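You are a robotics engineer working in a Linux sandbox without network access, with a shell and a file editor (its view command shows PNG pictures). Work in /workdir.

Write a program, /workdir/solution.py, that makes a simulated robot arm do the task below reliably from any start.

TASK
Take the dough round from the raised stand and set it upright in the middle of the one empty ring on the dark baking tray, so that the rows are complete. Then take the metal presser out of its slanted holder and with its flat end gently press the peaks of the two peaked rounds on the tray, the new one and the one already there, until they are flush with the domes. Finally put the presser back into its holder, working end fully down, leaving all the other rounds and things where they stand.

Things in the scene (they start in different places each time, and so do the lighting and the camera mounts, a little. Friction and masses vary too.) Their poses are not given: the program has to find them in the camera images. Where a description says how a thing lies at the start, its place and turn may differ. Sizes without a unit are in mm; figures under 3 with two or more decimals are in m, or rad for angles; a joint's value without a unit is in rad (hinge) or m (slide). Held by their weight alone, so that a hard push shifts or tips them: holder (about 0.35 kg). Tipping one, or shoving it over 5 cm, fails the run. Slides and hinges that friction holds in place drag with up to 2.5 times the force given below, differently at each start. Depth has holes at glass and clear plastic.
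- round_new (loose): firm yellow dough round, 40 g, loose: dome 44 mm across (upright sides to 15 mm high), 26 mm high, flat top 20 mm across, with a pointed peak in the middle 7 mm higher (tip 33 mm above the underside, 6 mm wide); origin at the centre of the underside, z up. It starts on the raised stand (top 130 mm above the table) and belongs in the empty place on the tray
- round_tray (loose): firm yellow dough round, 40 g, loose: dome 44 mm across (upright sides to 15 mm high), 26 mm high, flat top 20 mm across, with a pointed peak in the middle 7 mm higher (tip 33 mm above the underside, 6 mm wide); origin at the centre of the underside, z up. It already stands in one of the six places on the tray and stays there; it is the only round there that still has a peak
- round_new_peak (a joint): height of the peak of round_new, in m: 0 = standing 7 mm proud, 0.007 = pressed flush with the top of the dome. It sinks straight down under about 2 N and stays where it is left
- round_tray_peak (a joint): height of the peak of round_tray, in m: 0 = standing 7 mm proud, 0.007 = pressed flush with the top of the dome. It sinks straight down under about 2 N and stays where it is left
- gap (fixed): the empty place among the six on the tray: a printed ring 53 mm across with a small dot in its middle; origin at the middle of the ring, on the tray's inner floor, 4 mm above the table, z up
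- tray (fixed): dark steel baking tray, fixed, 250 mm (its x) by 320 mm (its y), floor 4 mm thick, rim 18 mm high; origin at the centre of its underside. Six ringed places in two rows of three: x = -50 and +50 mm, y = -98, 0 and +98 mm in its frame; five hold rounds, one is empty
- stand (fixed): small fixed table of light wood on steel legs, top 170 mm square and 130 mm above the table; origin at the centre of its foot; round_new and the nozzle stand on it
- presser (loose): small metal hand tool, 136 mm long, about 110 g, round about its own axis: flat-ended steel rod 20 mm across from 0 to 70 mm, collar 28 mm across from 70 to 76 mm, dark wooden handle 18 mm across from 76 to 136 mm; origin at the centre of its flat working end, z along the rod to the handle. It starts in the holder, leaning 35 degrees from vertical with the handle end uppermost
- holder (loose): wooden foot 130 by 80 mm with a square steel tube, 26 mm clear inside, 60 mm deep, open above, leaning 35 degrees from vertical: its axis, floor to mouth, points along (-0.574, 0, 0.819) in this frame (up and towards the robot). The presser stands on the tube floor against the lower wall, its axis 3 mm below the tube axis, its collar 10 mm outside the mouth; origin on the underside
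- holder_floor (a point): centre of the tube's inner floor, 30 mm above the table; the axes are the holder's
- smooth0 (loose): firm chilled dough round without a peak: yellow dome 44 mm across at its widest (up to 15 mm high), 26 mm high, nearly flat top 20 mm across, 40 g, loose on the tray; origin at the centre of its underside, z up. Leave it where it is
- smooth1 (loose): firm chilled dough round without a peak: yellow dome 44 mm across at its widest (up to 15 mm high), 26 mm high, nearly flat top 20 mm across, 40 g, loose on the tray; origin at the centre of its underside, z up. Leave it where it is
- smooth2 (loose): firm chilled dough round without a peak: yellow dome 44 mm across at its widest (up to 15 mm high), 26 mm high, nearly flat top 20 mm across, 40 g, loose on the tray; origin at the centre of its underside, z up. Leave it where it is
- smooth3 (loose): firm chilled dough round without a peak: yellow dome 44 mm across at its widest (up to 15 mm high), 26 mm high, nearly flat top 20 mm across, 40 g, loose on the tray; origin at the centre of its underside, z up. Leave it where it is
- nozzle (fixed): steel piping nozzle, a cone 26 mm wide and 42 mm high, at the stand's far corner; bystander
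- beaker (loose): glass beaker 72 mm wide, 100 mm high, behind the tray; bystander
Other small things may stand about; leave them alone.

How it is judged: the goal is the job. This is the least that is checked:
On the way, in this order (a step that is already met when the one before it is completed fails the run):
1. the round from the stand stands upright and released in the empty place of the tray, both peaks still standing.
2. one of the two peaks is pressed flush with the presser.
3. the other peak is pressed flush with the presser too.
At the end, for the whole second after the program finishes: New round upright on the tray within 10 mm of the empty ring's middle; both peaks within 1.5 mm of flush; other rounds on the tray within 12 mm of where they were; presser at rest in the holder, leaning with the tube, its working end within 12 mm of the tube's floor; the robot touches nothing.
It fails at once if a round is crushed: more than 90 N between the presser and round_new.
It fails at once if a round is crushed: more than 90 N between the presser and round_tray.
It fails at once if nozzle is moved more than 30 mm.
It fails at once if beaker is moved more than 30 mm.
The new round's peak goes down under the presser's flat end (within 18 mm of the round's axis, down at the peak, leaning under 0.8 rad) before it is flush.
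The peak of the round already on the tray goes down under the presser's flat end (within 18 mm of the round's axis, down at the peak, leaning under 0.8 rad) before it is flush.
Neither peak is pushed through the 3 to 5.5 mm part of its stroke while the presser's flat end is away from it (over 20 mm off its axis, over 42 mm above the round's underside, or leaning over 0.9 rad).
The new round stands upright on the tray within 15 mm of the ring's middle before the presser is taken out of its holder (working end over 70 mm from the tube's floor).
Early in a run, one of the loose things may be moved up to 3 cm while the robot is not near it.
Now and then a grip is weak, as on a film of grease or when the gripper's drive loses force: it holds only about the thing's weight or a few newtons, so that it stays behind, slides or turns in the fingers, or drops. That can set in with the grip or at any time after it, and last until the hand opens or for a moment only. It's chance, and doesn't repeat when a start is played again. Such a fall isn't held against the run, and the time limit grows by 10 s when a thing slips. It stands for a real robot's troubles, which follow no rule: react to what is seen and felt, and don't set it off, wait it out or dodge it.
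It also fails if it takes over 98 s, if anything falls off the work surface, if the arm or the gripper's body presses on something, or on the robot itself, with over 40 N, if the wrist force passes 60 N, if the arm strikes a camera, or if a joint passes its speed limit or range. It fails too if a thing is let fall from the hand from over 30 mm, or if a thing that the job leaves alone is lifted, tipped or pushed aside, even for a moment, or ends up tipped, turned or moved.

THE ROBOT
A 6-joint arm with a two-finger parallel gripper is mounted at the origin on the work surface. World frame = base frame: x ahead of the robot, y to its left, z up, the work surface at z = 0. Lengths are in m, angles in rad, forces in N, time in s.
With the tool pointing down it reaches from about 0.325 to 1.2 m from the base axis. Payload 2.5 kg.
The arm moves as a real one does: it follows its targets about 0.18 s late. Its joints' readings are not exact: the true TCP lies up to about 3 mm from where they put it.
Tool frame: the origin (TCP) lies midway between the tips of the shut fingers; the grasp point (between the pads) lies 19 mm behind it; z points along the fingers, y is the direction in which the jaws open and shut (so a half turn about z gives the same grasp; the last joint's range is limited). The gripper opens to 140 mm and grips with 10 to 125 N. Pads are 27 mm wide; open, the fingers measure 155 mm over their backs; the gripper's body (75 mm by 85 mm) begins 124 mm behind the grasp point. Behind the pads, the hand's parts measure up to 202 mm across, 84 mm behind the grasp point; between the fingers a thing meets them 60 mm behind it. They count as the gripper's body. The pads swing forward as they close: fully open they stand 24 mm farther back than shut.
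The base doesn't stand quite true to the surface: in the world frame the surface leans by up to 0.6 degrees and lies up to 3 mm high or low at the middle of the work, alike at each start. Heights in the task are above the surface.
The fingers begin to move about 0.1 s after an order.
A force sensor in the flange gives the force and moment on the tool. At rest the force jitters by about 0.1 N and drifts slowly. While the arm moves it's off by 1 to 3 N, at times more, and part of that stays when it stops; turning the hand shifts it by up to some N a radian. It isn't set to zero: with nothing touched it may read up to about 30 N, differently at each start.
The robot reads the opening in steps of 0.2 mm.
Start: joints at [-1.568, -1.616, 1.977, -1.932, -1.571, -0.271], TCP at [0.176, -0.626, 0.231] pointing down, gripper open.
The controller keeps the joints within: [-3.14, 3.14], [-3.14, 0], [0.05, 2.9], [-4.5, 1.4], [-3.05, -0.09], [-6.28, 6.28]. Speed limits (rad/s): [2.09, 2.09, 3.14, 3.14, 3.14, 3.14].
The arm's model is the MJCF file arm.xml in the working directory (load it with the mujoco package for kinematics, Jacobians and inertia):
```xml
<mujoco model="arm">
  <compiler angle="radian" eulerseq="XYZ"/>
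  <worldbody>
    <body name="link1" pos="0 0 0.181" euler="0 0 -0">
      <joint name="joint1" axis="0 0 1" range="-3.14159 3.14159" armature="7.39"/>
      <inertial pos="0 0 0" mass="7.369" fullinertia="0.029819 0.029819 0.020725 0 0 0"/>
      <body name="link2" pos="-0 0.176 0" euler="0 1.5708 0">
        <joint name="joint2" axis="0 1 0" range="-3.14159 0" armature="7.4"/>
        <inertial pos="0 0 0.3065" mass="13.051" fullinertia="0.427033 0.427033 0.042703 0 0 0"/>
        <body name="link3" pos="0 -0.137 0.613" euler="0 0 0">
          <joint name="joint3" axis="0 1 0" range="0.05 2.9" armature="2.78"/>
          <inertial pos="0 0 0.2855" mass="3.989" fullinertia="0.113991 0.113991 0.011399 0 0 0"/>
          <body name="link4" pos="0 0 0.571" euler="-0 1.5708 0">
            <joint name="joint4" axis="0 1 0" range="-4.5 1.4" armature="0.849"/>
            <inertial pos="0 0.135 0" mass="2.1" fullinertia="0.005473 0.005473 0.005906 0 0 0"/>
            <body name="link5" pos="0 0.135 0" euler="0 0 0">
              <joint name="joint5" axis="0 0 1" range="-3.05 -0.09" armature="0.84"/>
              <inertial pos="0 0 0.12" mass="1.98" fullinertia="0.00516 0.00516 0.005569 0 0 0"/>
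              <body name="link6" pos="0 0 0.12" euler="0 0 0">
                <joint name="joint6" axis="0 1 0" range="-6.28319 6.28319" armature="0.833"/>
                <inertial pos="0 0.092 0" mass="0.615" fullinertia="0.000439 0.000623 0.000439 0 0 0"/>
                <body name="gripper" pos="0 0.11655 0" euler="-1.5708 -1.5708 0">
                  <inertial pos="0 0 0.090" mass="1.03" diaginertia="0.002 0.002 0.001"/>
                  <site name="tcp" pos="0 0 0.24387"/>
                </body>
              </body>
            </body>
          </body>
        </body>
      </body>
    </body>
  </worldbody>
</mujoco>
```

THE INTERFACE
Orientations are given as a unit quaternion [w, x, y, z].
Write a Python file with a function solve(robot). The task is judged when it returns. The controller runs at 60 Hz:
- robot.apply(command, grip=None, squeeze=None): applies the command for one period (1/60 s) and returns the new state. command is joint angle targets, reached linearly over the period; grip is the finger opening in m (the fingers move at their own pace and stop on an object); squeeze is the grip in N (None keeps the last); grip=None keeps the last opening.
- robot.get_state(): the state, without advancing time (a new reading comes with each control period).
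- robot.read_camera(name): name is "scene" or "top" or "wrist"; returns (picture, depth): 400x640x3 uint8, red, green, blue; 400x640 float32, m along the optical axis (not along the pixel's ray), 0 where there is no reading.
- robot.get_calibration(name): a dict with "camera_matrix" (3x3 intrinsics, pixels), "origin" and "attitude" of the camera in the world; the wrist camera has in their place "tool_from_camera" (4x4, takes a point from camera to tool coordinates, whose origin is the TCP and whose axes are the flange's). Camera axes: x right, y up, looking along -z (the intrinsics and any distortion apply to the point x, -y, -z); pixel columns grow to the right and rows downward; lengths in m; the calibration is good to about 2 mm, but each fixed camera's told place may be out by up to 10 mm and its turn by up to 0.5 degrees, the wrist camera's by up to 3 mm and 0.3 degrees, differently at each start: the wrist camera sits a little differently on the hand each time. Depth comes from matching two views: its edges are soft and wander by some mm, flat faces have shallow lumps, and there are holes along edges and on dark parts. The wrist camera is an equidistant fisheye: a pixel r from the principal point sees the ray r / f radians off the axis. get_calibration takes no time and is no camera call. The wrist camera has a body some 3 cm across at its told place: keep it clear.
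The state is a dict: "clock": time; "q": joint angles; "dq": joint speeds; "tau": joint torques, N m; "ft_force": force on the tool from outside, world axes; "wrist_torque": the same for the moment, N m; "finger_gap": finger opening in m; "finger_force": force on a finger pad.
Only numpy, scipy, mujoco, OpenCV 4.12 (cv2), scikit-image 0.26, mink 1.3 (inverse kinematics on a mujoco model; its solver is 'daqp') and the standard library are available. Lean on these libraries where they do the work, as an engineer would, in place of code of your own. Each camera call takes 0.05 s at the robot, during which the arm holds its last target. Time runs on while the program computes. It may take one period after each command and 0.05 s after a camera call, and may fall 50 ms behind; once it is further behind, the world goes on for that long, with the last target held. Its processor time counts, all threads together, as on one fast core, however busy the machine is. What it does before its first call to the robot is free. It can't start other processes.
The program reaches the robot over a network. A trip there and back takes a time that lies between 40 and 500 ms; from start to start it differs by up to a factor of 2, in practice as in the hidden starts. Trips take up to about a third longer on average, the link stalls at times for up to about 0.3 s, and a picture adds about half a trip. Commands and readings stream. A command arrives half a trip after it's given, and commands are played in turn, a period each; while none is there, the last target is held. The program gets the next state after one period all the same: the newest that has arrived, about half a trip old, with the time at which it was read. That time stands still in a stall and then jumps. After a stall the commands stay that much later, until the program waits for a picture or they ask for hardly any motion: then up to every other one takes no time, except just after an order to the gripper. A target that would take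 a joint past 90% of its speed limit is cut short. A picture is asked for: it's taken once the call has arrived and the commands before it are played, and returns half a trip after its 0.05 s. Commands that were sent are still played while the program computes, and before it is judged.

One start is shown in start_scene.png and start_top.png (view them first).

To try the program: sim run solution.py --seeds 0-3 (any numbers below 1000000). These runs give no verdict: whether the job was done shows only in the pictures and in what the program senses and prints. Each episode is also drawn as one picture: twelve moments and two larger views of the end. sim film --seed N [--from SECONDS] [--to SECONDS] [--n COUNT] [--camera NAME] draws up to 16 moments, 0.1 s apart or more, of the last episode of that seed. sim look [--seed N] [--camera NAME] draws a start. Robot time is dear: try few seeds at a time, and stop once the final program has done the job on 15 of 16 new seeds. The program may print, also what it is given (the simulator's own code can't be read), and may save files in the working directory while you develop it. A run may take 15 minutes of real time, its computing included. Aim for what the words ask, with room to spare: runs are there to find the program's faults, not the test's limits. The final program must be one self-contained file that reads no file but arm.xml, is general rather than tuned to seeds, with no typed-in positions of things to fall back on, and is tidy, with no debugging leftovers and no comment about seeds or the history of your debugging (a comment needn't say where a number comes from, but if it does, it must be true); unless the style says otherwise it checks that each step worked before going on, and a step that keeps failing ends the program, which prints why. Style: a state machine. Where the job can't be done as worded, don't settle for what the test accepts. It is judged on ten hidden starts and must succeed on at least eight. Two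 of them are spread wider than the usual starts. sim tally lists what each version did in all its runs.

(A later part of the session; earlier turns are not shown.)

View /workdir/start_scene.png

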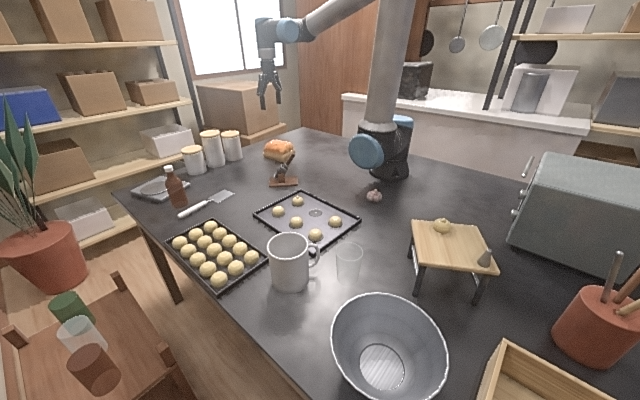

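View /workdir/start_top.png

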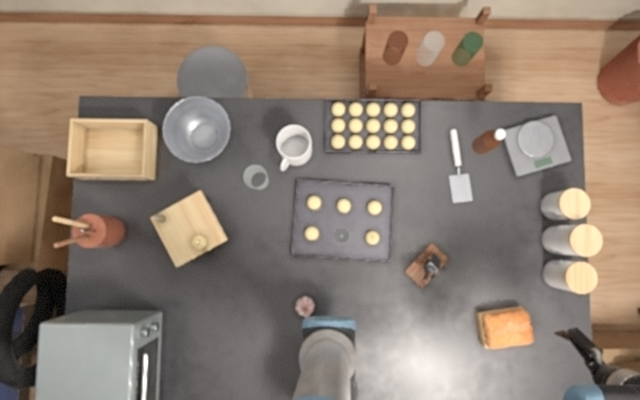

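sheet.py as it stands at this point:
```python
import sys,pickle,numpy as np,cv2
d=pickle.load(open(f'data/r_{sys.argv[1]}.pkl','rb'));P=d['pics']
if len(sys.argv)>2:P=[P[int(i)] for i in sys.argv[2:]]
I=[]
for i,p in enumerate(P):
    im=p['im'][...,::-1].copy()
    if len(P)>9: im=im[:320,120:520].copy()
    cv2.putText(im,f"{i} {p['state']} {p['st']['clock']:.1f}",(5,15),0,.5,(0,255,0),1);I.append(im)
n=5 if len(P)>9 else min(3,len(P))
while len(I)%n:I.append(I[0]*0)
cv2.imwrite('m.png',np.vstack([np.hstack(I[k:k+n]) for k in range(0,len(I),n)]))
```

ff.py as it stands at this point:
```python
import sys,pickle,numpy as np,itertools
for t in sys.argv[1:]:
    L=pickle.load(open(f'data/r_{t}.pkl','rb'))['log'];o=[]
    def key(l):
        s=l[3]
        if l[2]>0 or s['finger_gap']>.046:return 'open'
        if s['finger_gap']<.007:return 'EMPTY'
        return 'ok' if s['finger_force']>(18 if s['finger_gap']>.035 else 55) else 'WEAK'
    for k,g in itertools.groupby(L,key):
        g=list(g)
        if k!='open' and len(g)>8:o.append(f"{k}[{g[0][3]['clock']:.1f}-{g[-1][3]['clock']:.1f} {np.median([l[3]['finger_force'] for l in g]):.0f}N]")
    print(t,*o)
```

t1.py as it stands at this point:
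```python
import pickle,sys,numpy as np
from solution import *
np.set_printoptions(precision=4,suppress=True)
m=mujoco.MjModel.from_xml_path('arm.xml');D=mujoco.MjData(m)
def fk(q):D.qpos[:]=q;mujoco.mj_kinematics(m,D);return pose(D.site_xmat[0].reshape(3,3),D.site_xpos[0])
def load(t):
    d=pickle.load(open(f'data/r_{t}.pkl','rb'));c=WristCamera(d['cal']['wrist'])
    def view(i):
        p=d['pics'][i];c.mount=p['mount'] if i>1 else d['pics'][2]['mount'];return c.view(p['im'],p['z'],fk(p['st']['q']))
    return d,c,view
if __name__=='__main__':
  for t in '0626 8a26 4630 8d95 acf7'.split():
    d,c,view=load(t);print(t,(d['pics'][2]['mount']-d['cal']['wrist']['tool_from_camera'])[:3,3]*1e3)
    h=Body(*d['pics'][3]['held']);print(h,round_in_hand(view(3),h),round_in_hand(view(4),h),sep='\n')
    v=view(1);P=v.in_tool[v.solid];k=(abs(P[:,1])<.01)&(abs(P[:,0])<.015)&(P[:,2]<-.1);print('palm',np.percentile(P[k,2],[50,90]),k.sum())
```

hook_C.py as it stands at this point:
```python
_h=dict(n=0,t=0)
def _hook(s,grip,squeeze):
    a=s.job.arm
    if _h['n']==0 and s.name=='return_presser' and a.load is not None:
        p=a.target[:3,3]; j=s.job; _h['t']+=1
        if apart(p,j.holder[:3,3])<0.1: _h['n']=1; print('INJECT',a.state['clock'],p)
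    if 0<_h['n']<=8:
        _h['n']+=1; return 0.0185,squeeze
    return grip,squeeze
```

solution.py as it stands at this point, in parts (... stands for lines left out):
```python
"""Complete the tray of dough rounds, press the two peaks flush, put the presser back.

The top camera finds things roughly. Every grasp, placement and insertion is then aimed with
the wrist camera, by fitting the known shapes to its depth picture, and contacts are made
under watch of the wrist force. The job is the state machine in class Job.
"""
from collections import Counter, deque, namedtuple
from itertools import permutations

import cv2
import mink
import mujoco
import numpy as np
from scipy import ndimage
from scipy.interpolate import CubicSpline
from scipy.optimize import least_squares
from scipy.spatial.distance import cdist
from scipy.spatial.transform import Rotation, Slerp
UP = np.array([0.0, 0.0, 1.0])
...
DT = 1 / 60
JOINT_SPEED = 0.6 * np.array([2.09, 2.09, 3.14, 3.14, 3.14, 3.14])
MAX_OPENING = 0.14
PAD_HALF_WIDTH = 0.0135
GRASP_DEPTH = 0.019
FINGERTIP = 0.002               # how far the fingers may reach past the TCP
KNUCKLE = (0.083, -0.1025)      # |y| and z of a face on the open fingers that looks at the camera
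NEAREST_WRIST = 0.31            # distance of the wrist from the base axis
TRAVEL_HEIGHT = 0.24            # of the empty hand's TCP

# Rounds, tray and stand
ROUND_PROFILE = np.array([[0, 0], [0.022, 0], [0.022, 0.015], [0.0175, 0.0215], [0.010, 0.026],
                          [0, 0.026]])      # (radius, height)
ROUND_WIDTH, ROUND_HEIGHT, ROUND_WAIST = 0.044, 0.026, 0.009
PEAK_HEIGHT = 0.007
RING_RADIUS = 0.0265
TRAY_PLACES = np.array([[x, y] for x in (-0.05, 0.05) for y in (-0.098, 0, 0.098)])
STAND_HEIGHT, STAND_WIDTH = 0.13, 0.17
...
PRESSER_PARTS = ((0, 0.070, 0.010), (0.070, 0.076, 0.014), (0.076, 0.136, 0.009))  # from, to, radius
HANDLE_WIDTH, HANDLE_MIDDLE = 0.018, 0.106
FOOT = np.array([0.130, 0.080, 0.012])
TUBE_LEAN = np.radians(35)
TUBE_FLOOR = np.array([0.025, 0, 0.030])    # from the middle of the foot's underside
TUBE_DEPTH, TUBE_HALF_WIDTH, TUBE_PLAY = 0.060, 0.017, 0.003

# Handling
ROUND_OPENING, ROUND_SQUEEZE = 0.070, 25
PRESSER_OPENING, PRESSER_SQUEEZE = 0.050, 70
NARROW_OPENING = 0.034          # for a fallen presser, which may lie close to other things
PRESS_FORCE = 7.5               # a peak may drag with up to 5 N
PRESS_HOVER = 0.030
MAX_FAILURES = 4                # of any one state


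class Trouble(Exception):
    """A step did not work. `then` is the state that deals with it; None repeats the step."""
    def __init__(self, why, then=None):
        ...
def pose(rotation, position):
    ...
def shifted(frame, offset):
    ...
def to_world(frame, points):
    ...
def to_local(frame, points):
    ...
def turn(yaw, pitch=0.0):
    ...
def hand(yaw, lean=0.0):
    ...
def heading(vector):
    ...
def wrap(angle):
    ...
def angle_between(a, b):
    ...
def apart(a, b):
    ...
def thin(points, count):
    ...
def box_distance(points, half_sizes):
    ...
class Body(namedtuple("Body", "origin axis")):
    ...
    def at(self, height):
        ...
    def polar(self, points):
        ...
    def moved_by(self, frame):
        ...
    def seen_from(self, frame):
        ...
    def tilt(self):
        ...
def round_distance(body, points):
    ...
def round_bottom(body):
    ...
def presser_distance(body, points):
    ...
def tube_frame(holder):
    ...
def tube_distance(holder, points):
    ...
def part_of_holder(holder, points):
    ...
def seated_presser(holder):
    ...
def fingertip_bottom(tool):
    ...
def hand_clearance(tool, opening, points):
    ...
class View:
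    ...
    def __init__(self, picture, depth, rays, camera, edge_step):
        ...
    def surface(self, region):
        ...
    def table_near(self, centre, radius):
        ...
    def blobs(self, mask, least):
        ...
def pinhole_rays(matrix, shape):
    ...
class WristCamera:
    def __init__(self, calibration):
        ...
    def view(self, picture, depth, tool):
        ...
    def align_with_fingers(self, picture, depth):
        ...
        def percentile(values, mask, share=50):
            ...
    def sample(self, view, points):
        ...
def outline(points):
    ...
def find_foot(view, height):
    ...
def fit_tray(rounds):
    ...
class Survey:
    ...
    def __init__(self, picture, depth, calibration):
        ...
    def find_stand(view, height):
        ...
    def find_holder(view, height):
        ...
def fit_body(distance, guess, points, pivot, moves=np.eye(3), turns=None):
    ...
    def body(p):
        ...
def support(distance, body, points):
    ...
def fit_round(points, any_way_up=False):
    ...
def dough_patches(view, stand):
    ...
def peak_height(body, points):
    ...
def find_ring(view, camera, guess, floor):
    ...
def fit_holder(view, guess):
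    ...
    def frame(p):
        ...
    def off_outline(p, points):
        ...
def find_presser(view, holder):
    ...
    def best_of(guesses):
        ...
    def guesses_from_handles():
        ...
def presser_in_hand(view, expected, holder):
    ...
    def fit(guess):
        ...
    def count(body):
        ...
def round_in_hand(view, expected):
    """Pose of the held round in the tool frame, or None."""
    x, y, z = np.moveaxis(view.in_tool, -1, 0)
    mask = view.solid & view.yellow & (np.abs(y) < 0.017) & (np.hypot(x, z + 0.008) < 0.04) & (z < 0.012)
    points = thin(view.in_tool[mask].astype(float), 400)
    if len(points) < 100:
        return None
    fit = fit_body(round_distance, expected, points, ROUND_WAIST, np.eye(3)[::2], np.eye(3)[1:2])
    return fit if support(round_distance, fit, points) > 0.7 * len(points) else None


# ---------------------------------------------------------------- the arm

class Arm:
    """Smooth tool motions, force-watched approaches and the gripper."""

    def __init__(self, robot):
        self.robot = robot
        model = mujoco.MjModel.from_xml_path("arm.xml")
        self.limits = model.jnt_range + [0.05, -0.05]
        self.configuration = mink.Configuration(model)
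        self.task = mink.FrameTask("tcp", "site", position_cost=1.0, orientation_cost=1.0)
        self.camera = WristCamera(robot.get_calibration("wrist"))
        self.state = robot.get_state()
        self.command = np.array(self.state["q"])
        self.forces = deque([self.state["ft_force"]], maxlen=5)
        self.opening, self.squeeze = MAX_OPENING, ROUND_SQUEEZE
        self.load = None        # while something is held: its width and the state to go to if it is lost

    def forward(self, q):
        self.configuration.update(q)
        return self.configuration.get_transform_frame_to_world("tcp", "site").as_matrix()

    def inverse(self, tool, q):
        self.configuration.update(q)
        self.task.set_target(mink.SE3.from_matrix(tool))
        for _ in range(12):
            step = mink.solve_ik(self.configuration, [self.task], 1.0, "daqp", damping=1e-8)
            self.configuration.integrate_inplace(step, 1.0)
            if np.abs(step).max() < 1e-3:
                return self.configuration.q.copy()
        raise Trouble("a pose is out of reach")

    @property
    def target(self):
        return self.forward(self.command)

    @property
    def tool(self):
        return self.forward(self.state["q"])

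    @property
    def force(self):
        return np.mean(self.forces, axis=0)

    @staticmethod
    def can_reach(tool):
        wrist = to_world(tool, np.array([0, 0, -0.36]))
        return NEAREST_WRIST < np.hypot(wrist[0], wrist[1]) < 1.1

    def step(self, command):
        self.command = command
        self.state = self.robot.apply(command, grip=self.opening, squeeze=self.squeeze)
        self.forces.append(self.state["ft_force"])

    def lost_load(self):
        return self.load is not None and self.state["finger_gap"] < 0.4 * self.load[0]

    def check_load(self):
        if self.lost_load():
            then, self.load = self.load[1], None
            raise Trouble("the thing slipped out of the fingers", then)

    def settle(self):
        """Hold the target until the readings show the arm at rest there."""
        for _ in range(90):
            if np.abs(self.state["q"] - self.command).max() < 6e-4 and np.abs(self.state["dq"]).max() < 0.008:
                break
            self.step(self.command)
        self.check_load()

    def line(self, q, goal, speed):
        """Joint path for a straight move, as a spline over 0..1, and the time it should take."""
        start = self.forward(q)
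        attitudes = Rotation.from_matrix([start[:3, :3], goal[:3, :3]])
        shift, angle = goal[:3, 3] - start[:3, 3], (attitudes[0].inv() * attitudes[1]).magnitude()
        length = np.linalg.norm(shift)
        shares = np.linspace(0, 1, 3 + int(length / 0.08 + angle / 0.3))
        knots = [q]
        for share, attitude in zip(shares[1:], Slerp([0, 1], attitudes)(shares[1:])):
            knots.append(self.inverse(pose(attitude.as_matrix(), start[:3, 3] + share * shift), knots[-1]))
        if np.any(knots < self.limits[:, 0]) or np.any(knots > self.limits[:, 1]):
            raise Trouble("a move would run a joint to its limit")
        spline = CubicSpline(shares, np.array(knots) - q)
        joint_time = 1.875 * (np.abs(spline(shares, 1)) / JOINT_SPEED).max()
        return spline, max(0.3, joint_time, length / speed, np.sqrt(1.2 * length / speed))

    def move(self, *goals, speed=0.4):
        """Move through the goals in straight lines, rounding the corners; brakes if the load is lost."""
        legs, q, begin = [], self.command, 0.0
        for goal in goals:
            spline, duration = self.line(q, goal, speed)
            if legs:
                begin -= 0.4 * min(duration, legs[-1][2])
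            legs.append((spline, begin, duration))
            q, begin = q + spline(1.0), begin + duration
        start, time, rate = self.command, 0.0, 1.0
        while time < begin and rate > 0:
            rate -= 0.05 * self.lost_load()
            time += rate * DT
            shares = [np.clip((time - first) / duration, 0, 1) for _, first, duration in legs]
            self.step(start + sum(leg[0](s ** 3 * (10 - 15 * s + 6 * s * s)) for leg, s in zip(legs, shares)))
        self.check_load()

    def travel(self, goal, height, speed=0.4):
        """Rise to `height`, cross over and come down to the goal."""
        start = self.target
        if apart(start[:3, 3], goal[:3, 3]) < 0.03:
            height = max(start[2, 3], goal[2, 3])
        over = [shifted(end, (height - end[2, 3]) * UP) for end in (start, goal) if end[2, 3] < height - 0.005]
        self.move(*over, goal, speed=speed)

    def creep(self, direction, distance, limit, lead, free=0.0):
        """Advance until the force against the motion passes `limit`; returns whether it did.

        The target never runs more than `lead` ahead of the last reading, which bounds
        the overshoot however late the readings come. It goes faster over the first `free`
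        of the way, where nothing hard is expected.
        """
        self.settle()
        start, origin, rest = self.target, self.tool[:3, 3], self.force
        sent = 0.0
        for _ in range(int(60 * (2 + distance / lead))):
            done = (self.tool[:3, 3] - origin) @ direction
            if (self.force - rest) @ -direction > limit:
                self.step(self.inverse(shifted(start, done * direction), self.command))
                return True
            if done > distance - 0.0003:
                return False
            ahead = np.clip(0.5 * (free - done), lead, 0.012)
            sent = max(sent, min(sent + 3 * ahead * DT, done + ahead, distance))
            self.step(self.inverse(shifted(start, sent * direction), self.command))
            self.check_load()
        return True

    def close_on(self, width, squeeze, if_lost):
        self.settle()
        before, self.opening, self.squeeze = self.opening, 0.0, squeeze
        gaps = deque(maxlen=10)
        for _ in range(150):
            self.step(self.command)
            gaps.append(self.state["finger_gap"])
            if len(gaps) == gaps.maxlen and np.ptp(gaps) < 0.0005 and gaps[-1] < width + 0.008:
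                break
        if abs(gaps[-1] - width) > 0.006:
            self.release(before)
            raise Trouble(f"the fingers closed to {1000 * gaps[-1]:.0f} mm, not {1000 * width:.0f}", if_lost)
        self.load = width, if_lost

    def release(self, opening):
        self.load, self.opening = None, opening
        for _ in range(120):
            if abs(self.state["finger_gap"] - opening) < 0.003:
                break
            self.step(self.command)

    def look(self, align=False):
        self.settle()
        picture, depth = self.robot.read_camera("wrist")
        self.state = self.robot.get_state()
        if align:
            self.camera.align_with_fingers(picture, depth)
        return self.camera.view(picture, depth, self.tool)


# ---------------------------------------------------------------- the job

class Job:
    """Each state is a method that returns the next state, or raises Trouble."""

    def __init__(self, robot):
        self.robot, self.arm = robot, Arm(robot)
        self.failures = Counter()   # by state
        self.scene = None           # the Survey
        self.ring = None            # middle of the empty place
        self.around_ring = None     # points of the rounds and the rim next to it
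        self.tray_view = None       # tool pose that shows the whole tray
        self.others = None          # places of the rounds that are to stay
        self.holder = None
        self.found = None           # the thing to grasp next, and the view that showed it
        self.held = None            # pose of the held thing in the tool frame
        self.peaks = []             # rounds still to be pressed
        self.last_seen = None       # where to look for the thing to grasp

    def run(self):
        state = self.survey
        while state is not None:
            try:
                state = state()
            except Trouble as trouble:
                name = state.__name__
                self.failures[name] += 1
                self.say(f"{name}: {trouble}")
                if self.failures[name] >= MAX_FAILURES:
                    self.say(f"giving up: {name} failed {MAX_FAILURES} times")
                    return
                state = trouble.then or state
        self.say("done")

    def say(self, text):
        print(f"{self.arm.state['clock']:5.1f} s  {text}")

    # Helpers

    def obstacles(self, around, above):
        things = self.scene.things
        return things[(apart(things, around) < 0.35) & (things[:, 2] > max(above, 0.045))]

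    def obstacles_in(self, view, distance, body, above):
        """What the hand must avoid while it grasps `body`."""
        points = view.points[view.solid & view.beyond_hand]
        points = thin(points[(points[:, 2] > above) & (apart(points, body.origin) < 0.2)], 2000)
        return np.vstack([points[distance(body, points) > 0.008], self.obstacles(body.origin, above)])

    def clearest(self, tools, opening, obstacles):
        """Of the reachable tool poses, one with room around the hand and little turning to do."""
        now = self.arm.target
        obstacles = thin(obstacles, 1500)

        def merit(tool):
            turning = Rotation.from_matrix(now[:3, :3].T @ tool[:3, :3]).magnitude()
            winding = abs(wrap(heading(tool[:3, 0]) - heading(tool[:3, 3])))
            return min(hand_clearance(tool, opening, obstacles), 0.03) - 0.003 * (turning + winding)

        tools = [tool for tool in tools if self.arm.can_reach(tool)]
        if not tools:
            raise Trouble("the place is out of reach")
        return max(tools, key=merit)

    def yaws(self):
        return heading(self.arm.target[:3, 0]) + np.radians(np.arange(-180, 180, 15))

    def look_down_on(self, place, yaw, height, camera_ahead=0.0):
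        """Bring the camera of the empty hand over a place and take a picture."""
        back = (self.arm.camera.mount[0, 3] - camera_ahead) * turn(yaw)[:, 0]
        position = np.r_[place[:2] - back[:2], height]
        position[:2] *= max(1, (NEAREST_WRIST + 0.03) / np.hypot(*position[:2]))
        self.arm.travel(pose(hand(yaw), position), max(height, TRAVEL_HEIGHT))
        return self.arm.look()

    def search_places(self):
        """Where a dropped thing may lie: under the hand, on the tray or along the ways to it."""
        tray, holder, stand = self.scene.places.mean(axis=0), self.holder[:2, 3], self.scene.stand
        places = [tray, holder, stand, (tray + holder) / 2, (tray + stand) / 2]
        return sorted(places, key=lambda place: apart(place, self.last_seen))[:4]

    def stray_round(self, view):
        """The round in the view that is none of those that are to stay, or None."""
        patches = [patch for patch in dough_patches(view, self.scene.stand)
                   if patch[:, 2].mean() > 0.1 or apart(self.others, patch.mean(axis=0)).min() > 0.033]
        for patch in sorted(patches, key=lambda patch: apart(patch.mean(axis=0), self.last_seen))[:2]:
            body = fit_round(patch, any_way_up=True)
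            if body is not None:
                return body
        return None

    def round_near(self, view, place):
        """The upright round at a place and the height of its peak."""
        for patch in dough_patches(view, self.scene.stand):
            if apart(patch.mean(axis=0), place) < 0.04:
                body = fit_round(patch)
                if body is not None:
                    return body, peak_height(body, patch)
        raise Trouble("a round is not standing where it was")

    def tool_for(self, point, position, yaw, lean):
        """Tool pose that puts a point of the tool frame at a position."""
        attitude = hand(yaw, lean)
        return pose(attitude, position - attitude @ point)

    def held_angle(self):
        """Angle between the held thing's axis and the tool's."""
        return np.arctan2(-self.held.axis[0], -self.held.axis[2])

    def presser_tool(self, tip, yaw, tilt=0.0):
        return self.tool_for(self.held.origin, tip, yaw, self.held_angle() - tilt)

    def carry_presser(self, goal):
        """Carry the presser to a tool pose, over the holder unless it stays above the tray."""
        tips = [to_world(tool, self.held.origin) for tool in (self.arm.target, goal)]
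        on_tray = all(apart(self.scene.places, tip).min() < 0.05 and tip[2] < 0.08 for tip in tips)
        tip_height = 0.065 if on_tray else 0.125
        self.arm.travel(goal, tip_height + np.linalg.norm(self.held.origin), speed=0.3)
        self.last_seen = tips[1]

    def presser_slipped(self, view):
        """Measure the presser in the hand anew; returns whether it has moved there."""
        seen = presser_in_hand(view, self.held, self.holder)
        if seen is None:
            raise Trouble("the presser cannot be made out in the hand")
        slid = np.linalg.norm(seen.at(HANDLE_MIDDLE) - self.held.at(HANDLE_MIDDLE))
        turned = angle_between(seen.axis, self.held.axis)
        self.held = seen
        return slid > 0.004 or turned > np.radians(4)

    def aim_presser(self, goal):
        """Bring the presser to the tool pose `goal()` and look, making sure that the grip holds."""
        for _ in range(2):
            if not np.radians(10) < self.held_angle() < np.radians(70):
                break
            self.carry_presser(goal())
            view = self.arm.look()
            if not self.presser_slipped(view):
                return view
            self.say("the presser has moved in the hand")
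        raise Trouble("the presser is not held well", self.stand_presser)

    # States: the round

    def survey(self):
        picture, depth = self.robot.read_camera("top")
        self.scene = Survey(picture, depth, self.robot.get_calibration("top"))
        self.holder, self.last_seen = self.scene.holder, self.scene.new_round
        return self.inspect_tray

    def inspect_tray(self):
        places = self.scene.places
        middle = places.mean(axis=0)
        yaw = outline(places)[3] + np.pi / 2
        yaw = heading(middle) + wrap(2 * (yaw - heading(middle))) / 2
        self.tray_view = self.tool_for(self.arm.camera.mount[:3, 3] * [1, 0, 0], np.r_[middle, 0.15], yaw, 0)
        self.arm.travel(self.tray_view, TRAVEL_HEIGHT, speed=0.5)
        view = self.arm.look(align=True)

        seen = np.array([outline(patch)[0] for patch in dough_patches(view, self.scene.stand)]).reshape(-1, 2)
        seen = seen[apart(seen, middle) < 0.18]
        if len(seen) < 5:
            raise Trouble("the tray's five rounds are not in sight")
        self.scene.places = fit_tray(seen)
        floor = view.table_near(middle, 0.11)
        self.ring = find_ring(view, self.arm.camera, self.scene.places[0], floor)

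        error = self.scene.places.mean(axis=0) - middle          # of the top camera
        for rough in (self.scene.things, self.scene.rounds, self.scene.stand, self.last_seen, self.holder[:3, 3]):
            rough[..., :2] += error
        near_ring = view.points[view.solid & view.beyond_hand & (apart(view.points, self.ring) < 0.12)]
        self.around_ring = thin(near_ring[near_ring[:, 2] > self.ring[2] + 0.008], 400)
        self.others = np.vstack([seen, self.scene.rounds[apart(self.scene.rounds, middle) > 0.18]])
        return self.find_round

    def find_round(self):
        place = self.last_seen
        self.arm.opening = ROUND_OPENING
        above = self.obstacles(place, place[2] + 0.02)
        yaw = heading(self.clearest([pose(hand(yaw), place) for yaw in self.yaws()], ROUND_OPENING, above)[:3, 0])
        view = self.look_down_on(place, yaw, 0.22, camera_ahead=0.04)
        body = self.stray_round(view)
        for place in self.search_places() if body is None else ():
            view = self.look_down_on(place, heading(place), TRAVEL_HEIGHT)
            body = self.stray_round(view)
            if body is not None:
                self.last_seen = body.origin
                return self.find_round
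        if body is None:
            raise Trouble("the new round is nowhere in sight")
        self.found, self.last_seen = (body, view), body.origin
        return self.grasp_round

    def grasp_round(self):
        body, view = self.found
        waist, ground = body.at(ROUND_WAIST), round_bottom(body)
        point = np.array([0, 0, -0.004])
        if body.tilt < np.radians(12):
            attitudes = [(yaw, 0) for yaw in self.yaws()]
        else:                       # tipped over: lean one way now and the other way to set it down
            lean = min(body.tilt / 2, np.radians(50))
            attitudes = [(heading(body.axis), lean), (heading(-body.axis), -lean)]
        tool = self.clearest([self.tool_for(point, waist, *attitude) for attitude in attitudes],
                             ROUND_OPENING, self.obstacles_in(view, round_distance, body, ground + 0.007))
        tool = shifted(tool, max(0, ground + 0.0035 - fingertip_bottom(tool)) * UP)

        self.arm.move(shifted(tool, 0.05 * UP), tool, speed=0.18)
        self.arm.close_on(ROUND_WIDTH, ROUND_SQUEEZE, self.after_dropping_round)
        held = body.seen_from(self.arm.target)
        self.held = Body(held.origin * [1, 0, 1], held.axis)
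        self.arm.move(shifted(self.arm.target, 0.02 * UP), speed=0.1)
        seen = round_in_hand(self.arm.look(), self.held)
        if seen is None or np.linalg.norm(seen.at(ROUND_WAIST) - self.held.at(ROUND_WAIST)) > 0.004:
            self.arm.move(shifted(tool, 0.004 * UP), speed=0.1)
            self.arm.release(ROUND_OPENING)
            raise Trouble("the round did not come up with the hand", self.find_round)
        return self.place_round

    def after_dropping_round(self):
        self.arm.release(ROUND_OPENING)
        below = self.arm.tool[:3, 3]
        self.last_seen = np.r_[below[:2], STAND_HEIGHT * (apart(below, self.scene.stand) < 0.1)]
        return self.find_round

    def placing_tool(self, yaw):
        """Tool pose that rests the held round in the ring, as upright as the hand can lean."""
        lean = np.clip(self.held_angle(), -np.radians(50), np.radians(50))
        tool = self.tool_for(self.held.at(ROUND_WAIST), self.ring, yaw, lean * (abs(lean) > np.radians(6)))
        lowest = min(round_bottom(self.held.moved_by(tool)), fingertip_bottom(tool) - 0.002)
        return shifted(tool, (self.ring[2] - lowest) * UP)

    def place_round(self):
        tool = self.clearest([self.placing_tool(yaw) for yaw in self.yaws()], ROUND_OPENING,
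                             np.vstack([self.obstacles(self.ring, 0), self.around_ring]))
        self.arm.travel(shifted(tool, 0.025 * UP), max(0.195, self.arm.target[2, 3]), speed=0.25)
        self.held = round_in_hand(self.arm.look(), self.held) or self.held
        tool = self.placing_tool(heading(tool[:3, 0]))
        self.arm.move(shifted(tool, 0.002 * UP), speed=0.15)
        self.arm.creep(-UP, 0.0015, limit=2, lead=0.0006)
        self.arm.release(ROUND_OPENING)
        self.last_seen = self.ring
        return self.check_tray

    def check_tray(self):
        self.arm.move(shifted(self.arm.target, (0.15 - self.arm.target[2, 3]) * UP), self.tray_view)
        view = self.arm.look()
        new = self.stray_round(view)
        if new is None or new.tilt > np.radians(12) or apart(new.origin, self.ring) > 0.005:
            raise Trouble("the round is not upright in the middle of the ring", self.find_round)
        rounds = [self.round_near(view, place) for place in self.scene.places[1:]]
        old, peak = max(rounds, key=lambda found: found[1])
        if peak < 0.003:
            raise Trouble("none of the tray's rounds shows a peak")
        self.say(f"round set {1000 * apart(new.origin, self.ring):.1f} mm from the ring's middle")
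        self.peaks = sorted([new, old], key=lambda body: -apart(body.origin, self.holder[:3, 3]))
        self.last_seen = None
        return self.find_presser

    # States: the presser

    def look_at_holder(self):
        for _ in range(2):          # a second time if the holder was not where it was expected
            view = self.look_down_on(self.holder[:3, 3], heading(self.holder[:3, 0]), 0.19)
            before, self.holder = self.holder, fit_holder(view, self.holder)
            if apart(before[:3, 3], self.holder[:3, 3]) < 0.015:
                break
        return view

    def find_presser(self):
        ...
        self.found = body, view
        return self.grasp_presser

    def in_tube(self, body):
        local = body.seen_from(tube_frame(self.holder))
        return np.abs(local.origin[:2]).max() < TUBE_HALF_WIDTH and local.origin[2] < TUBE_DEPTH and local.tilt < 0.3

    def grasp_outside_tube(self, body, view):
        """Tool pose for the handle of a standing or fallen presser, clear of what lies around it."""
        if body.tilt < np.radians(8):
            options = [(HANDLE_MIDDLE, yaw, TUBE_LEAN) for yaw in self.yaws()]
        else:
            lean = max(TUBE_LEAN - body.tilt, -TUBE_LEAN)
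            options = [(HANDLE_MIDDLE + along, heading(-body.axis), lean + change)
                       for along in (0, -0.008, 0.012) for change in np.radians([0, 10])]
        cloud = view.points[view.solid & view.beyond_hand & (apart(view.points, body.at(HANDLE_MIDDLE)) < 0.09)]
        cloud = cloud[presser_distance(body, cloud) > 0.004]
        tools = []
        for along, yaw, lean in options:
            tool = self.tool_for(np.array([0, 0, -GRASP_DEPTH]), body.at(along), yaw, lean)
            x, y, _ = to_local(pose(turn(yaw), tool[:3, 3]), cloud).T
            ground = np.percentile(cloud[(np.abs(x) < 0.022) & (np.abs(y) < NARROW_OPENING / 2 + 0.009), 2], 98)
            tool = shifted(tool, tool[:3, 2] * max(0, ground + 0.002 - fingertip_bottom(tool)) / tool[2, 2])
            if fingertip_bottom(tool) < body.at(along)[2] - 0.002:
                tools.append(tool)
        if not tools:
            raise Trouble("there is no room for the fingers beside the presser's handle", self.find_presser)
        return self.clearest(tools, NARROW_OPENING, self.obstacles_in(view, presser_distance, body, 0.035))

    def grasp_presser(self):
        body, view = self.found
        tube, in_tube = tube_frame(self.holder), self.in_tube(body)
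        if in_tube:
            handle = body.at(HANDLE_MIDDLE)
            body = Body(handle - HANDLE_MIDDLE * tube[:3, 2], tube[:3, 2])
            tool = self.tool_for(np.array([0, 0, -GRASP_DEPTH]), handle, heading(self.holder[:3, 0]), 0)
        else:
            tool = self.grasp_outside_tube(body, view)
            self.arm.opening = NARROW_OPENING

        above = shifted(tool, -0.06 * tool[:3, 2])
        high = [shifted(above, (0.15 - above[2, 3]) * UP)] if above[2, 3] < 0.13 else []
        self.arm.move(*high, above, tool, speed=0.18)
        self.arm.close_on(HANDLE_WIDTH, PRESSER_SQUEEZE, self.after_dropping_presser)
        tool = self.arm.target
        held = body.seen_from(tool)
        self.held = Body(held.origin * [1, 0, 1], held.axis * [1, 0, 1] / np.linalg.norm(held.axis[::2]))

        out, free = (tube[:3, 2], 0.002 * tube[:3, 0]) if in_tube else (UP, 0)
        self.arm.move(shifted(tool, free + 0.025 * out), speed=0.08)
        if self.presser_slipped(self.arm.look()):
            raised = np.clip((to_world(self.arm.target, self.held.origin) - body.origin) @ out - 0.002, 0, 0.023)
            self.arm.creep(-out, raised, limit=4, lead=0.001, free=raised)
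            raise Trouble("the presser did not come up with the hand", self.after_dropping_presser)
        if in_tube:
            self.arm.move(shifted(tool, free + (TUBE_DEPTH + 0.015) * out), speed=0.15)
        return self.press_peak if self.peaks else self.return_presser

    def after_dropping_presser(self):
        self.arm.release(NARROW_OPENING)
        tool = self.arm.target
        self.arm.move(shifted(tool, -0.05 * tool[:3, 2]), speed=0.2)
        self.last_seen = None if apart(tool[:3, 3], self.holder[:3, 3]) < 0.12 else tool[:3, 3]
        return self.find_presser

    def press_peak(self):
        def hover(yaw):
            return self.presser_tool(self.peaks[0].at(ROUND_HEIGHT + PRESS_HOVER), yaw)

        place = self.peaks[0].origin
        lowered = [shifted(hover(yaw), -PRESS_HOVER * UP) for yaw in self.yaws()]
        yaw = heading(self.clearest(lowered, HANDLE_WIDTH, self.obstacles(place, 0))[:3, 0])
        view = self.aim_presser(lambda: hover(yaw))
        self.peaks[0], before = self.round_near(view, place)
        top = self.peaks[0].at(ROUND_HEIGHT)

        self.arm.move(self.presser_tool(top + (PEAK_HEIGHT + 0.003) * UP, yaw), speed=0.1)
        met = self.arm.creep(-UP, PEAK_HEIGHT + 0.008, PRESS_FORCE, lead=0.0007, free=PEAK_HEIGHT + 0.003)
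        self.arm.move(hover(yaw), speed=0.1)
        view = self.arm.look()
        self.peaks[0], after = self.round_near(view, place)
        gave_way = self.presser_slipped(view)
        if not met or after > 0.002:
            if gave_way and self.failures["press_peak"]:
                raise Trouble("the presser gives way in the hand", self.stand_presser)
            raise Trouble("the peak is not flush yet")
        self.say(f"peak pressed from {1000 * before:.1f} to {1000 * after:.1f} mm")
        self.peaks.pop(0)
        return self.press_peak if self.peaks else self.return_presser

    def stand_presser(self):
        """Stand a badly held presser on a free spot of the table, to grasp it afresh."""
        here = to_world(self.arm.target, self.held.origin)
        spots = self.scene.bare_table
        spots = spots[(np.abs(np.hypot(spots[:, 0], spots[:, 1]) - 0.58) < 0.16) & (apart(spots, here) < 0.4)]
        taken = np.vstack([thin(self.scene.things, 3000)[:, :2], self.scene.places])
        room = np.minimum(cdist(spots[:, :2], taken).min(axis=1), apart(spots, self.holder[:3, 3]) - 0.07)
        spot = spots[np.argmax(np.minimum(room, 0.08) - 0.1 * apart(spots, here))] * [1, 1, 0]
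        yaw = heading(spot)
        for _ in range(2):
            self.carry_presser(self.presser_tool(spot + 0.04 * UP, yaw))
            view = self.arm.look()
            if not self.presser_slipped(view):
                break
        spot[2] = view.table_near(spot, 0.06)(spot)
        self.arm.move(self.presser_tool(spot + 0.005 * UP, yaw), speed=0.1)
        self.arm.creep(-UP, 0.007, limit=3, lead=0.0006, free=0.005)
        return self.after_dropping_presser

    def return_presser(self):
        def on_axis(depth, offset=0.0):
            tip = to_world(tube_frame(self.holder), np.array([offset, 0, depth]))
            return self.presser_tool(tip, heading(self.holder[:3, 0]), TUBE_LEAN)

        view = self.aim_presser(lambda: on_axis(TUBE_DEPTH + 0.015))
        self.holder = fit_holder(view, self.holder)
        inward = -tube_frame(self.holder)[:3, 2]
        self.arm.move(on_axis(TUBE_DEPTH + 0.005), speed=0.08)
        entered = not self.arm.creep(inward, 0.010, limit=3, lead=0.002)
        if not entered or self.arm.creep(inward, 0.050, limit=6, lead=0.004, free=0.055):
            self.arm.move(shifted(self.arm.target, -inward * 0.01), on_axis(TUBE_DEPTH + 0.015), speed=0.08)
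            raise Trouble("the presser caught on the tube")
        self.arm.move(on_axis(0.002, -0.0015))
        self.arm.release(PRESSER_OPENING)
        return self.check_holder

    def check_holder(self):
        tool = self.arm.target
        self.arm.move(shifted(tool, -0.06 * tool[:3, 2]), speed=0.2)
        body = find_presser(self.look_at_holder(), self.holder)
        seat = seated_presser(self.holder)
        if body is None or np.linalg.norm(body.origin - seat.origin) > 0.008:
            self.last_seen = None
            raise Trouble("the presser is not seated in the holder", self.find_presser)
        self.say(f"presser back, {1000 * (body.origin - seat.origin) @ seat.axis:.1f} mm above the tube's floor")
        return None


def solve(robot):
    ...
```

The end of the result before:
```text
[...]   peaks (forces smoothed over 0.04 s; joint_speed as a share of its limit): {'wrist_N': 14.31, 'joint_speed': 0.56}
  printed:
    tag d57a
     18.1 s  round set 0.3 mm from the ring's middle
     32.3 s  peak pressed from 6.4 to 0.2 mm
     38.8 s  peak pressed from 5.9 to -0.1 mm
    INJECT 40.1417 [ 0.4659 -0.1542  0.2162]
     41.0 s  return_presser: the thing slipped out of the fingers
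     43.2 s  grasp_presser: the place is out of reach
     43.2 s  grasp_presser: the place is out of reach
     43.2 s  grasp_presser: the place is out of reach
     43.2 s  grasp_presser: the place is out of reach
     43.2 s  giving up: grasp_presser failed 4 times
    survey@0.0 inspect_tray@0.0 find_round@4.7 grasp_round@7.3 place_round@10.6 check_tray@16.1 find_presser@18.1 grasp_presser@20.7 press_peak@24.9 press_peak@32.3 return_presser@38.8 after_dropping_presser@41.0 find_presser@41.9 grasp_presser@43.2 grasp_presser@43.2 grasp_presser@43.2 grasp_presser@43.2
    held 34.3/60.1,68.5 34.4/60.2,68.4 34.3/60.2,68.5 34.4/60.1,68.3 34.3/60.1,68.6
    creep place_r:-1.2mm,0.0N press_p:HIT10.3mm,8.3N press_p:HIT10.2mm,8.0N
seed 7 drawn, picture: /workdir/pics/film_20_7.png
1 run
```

```bash
cd /workdir; python sheet.py 88b2 -1; cp m.png a.png; python sheet.py d57a -1; cp m.png b.png; python sheet.py 66b9 4; python -c "
import cv2,numpy as np;cv2.imwrite('m.png',np.hstack([cv2.imread(f) for f in('a.png','b.png','m.png')]))"; python ff.py 66b9 88b2 d57a; cat > t4.py <<'E'
from t1 import *
for t in '88b2 d57a'.split():
    d,c,view=load(t);b=find_presser(view(len(d['pics'])-1),d['pics'][-1]['holder']);print(b,b.at(.106))
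E
python t4.py; sim film --seed 4 --from 25 --to 27.5 --n 12
```

View /workdir/m.png

```text
66b9 ok[8.1-10.9 25N] EMPTY[11.6-11.9 0N] ok[17.2-23.2 25N] ok[29.9-31.7 68N] WEAK[31.7-32.1 14N] ok[32.1-52.1 72N]
88b2 ok[8.9-14.9 20N] WEAK[22.1-22.3 0N] ok[22.3-23.3 68N] WEAK[23.3-24.5 41N] ok[24.5-25.3 73N] WEAK[25.7-26.0 0N] EMPTY[26.1-26.4 0N]
d57a ok[9.2-15.8 25N] ok[22.7-40.1 68N] ok[40.3-40.4 68N] EMPTY[40.6-41.0 0N]
Body(origin=array([0.4859, 0.0088, 0.0096]), axis=array([-0.933 ,  0.3169,  0.1704])) [0.387  0.0424 0.0276]
Body(origin=array([ 0.4507, -0.2066,  0.0056]), axis=array([-0.9963, -0.0476,  0.0713])) [ 0.3451 -0.2117  0.0131]
picture: /workdir/pics/part_0_4.png
```

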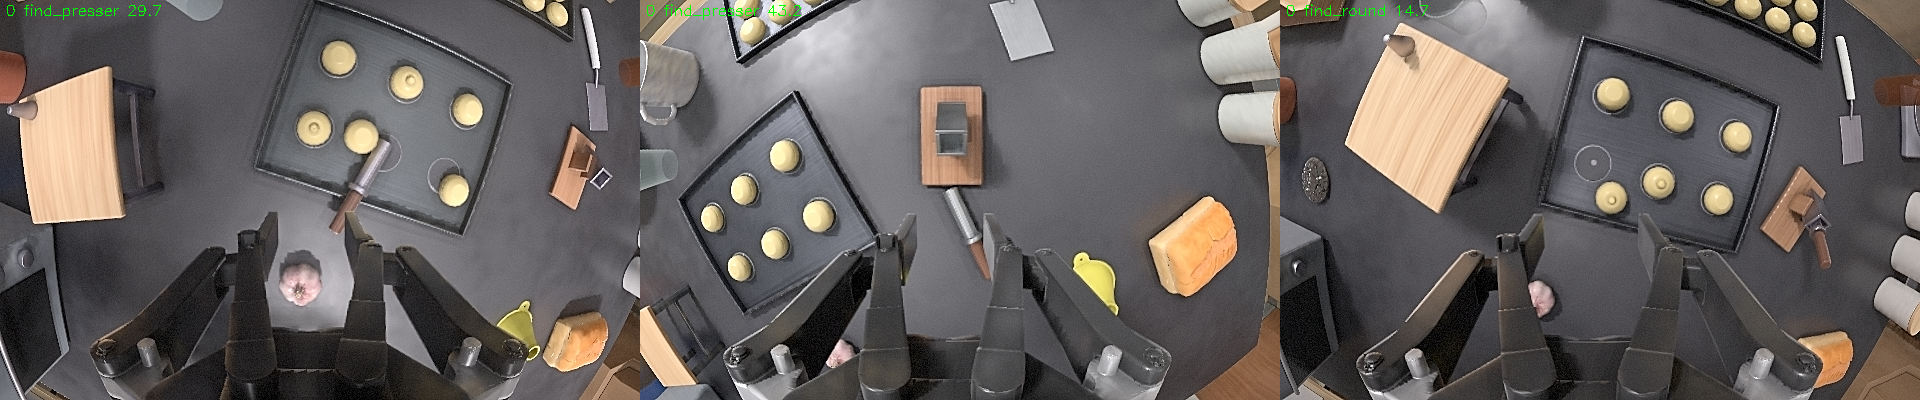

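```bash
cd /workdir; python - <<'E'
s=open('solution.py').read()
def rep(a,b):
    global s
    assert s.count(a)==1,a
    s=s.replace(a,b)
rep("NEAREST_WRIST = 0.31 ","NEAREST_WRIST = 0.32 ")
a=s.index("    def grasp_outside_tube(");b=s.index("    def grasp_presser(")
s=s[:a]+'''    def grasp_outside_tube(self, body, view):
        """Tool pose for the handle of a standing or fallen presser, clear of what lies around it."""
        cloud = view.points[view.solid & view.beyond_hand & (apart(view.points, body.at(HANDLE_MIDDLE)) < 0.09)]
        cloud = cloud[presser_distance(body, cloud) > 0.004]
        tall = self.obstacles_in(view, presser_distance, body, 0.035)
        yaws = self.yaws() if body.tilt < np.radians(8) else [heading(-body.axis)]
        best_lean = max(TUBE_LEAN - body.tilt, -TUBE_LEAN)
        for lean in (best_lean, best_lean + np.radians(10), 0):
            tools = []
            for yaw, along in product(yaws, (0,) if len(yaws) > 1 else (0, -0.008, 0.012)):
                handle = body.at(HANDLE_MIDDLE + along)
                tool = self.tool_for(np.array([0, 0, -GRASP_DEPTH]), handle, yaw, lean)
                x, y, _ = to_local(pose(turn(yaw), tool[:3, 3]), cloud).T
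                under = cloud[(np.abs(x) < 0.022) & (np.abs(y) < NARROW_OPENING / 2 + 0.009), 2]
                ground = np.percentile(under if len(under) > 20 else cloud[:, 2], 98)
                tool = shifted(tool, tool[:3, 2] * max(0, ground + 0.002 - fingertip_bottom(tool)) / tool[2, 2])
                if (fingertip_bottom(tool) < handle[2] - 0.002 and self.arm.can_reach(tool)
                        and hand_clearance(tool, NARROW_OPENING, tall) > 0.004):
                    tools.append(tool)
            if tools:
                return self.clearest(tools, NARROW_OPENING, tall)
        raise Trouble("the hand cannot get at the presser's handle", self.find_presser)

    def approach_outside_tube(self, body, view):
        """Bring the fingers over the handle and make sure from close by that it is not rolling."""
        self.arm.opening = NARROW_OPENING
        tool = self.grasp_outside_tube(body, view)
        self.arm.travel(shifted(tool, -0.08 * tool[:3, 2]), 0.17, speed=0.3)
        again = find_presser(self.arm.look(), self.holder)
        if again is None or np.linalg.norm(again.at(HANDLE_MIDDLE) - body.at(HANDLE_MIDDLE)) > 0.005:
            raise Trouble("the presser is not lying still", self.find_presser)
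        return tool

'''+s[b:]
rep("from itertools import permutations","from itertools import permutations, product")
rep('''        else:
            tool = self.grasp_outside_tube(body, view)
            self.arm.opening = NARROW_OPENING

        above = shifted(tool, -0.06 * tool[:3, 2])
        high = [shifted(above, (0.15 - above[2, 3]) * UP)] if above[2, 3] < 0.13 else []
        self.arm.move(*high, above, tool, speed=0.18)
''','''            self.arm.move(shifted(tool, 0.06 * UP), tool, speed=0.18)
        else:
            tool = self.approach_outside_tube(body, view)
            self.arm.move(tool, speed=0.12)
''')
a=s.index("    def stand_presser(");b=s.index("    def return_presser(")
s=s[:a]+'''    def free_spot(self, near, room_wanted):
        """A place on the table that is within easy reach and has room around it."""
        spots = self.scene.bare_table
        spots = spots[(np.abs(np.hypot(spots[:, 0], spots[:, 1]) - 0.58) < 0.16) & (apart(spots, near) < 0.5)]
        taken = np.vstack([thin(self.scene.things, 3000)[:, :2], self.scene.places])
        room = np.minimum(cdist(spots[:, :2], taken).min(axis=1), apart(spots, self.holder[:3, 3]) - 0.07)
        return spots[np.argmax(np.minimum(room, room_wanted) - 0.1 * apart(spots, near))] * [1, 1, 0]

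    def set_presser_down(self):
        """Put a badly held presser on the table, to grasp it afresh.

        It is stood on its flat end or, if held nearly crosswise, laid with its handle to the side.
        """
        lying = self.held_angle() > STEEPEST_HOLD
        spot = self.free_spot(self.arm.target[:3, 3], 0.10 if lying else 0.08)
        yaw = heading(spot)
        if lying:
            sideways = yaw + np.radians([-110, 110])
            yaw = sideways[np.argmin(np.abs(wrap(sideways - heading(self.arm.target[:3, 0]))))]

        def above_spot(gap):
            if not lying:
                return self.presser_tool(spot + gap * UP, yaw)
            tip = spot + 0.068 * turn(yaw)[:, 0] + (PRESSER_PARTS[0][2] + gap) * UP
            tool = self.presser_tool(tip, yaw, np.radians(86))
            return shifted(tool, max(0, spot[2] + gap + 0.002 - fingertip_bottom(tool)) * UP)

        for _ in range(2):
            self.carry_presser(above_spot(0.04))
            view = self.arm.look()
            if not self.presser_slipped(view):
                break
        spot[2] = view.table_near(spot, 0.06)(spot)
        self.arm.move(above_spot(0.003), speed=0.1)
        self.arm.creep(-UP, 0.002 if lying else 0.004, limit=2, lead=0.0006, free=0.003)
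        return self.after_dropping_presser

'''+s[b:]
s=s.replace("self.stand_presser","self.set_presser_down")
rep("self.held_angle() < np.radians(70)","self.held_angle() < STEEPEST_HOLD")
rep("PRESS_FORCE =","STEEPEST_HOLD = np.radians(66)  # between the presser and the tool, for working with it\nPRESS_FORCE =")
rep("self.arm.travel(goal, tip_height + np.linalg.norm(self.held.origin), speed=0.3)","""reach = max(end[2, 3] - tip[2] for end, tip in zip((self.arm.target, goal), tips))
        self.arm.travel(goal, tip_height + max(reach, 0) + 0.005, speed=0.3)""")
a=s.index("    def check_tray(");b=s.index("    # States: the presser")
s=s[:a]+'''    def check_tray(self):
        self.arm.travel(self.tray_view, max(0.15, self.arm.target[2, 3]))
        view = self.arm.look()
        self.last_seen = self.ring
        new = self.stray_round(view)
        if new is None or new.tilt > np.radians(12) or apart(new.origin, self.ring) > 0.006:
            raise Trouble("the round is not upright in the middle of the ring", self.find_round)
        self.say(f"the round stands {1000 * apart(new.origin, self.ring):.1f} mm from the ring's middle")
        rounds = [self.round_near(view, place) for place in self.others[:5]]
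        old, peak = max(rounds, key=lambda found: found[1])
        if self.peaks is not None:
            moved = max(apart(body.origin, place) for (body, _), place in zip(rounds, self.others))
            self.say(f"the other rounds are within {1000 * moved:.1f} mm of where they stood")
            return None
        if peak < 0.003:
            raise Trouble("none of the tray's rounds shows a peak")
        self.peaks = sorted([new, old], key=lambda body: -apart(body.origin, self.holder[:3, 3]))
        self.last_seen = None
        return self.find_presser

'''+s[b:]
rep('''        self.last_seen = self.ring
        return self.check_tray''','''        self.arm.move(shifted(self.arm.target, 0.03 * UP), speed=0.2)
        return self.check_tray''')
rep("self.peaks = []             # rounds still to be pressed","self.peaks = None           # once known: the rounds still to be pressed")
rep('''tube's floor")
        return None''','''tube's floor")
        return self.check_tray''')
rep('''        if len(seen) < 5:
            raise Trouble("the tray's five rounds are not in sight")
        self.scene.places = fit_tray(seen)
''','''        if len(seen) < 5:
            raise Trouble("the tray's five rounds are not in sight")
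        self.scene.places = fit_tray(seen)
        seen = seen[cdist(self.scene.places[1:], seen).argmin(axis=1)]
''')
rep("# places of the rounds that are to stay","# places of the rounds that are to stay, the tray's five first")
open('solution.py','w').write(s)
E
sed -i 's/stand_presser/set_presser_down/' devtail.py; . mk.sh
mk C return_presser "apart(p,j.holder[:3,3])<0.1" 0.0185 8
cat > hook_D.py <<'E'
_h=dict(n=0)
def _hook(s,grip,squeeze):
    a=s.job.arm
    if _h['n']==0 and s.name=='press_peak' and len(s.job.peaks)==1: _h['n']=1; print('INJECT',a.state['clock'])
    if _h['n']==1:
        if grip>0: _h['n']=2
        else: return 0.0172,10
    return grip,squeeze
E
cat solution.py devtail.py hook_D.py > dev_D.py
sim run dev_C.py --seeds 7;sim run dev_D.py --seeds 3
```

```text
seed 7: ran (94.67 s, 1.48 s of it while the program computed)
  peaks (forces smoothed over 0.04 s; joint_speed as a share of its limit): {'wrist_N': 14.46, 'joint_speed': 0.58}
  printed:
    tag b001
     18.4 s  the round stands 0.2 mm from the ring's middle
     26.6 s  grasp_presser: the presser did not come up with the hand
     40.4 s  peak pressed from 6.6 to 0.3 mm
     47.1 s  peak pressed from 6.4 to -0.2 mm
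    INJECT 48.4333 [ 0.4651 -0.1543  0.2208]
     49.3 s  return_presser: the thing slipped out of the fingers
     62.2 s  return_presser: the presser is not held well
     90.8 s  presser back, 0.1 mm above the tube's floor
     93.0 s  the round stands 0.3 mm from the ring's middle
     93.0 s  the other rounds are within 3.1 mm of where they stood
     93.0 s  done
    survey@0.0 inspect_tray@0.0 find_round@4.7 grasp_round@7.2 place_round@10.5 check_tray@16.5 find_presser@18.4 grasp_presser@20.9 after_dropping_presser@26.6 find_presser@27.4 grasp_presser@28.8 press_peak@33.1 press_peak@40.4 return_presser@47.1 after_dropping_presser@49.3 find_presser@50.3 find_presser@54.5 grasp_presser@56.8 return_presser@62.2 set_presser_down@62.2 after_dropping_presser@67.1 find_presser@68.0 grasp_presser@71.5 return_presser@78.5 check_holder@88.2 check_tray@90.8
    held 34.6/63.7,73.3 34.6/60.5,68.4 34.5/60.7,68.5 34.5/60.5,68.4 34.6/60.7,68.4 34.6/60.7,68.4 86.1/97.8,-2.7 86.0/97.9,-2.6 62.0/88.8,41.8 62.0/88.8,41.8
    creep place_r:-1.2mm,0.1N grasp_p:-16.6mm,0.4N press_p:HIT10.2mm,8.5N press_p:HIT10.3mm,8.1N set_pre:-1.7mm,0.4N return_:-9.7mm,-0.1N return_:-49.7mm,-0.5N
seed 7 drawn, picture: /workdir/pics/film_21_7.png
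1 run
seed 3: ran (50.66 s, 1.02 s of it while the program computed)
  peaks (forces smoothed over 0.04 s; joint_speed as a share of its limit): {'wrist_N': 13.42, 'joint_speed': 0.57}
  printed:
    tag 2aa3
     17.7 s  the round stands 1.3 mm from the ring's middle
     30.8 s  peak pressed from 5.9 to 0.3 mm
    INJECT 30.775
     36.6 s  peak pressed from 6.4 to -0.1 mm
     47.2 s  presser back, 0.3 mm above the tube's floor
     49.1 s  the round stands 1.7 mm from the ring's middle
     49.1 s  the other rounds are within 3.0 mm of where they stood
     49.1 s  done
    survey@0.0 inspect_tray@0.0 find_round@3.8 grasp_round@6.3 place_round@9.5 check_tray@15.6 find_presser@17.7 grasp_presser@20.0 press_peak@24.1 press_peak@30.8 return_presser@36.6 check_holder@44.8 check_tray@47.2
    held 33.8/58.6,69.1 32.8/56.8,71.1 32.8/56.8,71.2 33.0/57.1,70.9 32.8/56.8,70.8 32.7/56.6,71.0
    creep place_r:-1.2mm,0.1N press_p:HIT9.8mm,8.6N press_p:HIT9.7mm,8.2N return_:-9.7mm,0.1N return_:-49.8mm,-0.0N
seed 3 drawn, picture: /workdir/pics/film_22_3.png
1 run
```

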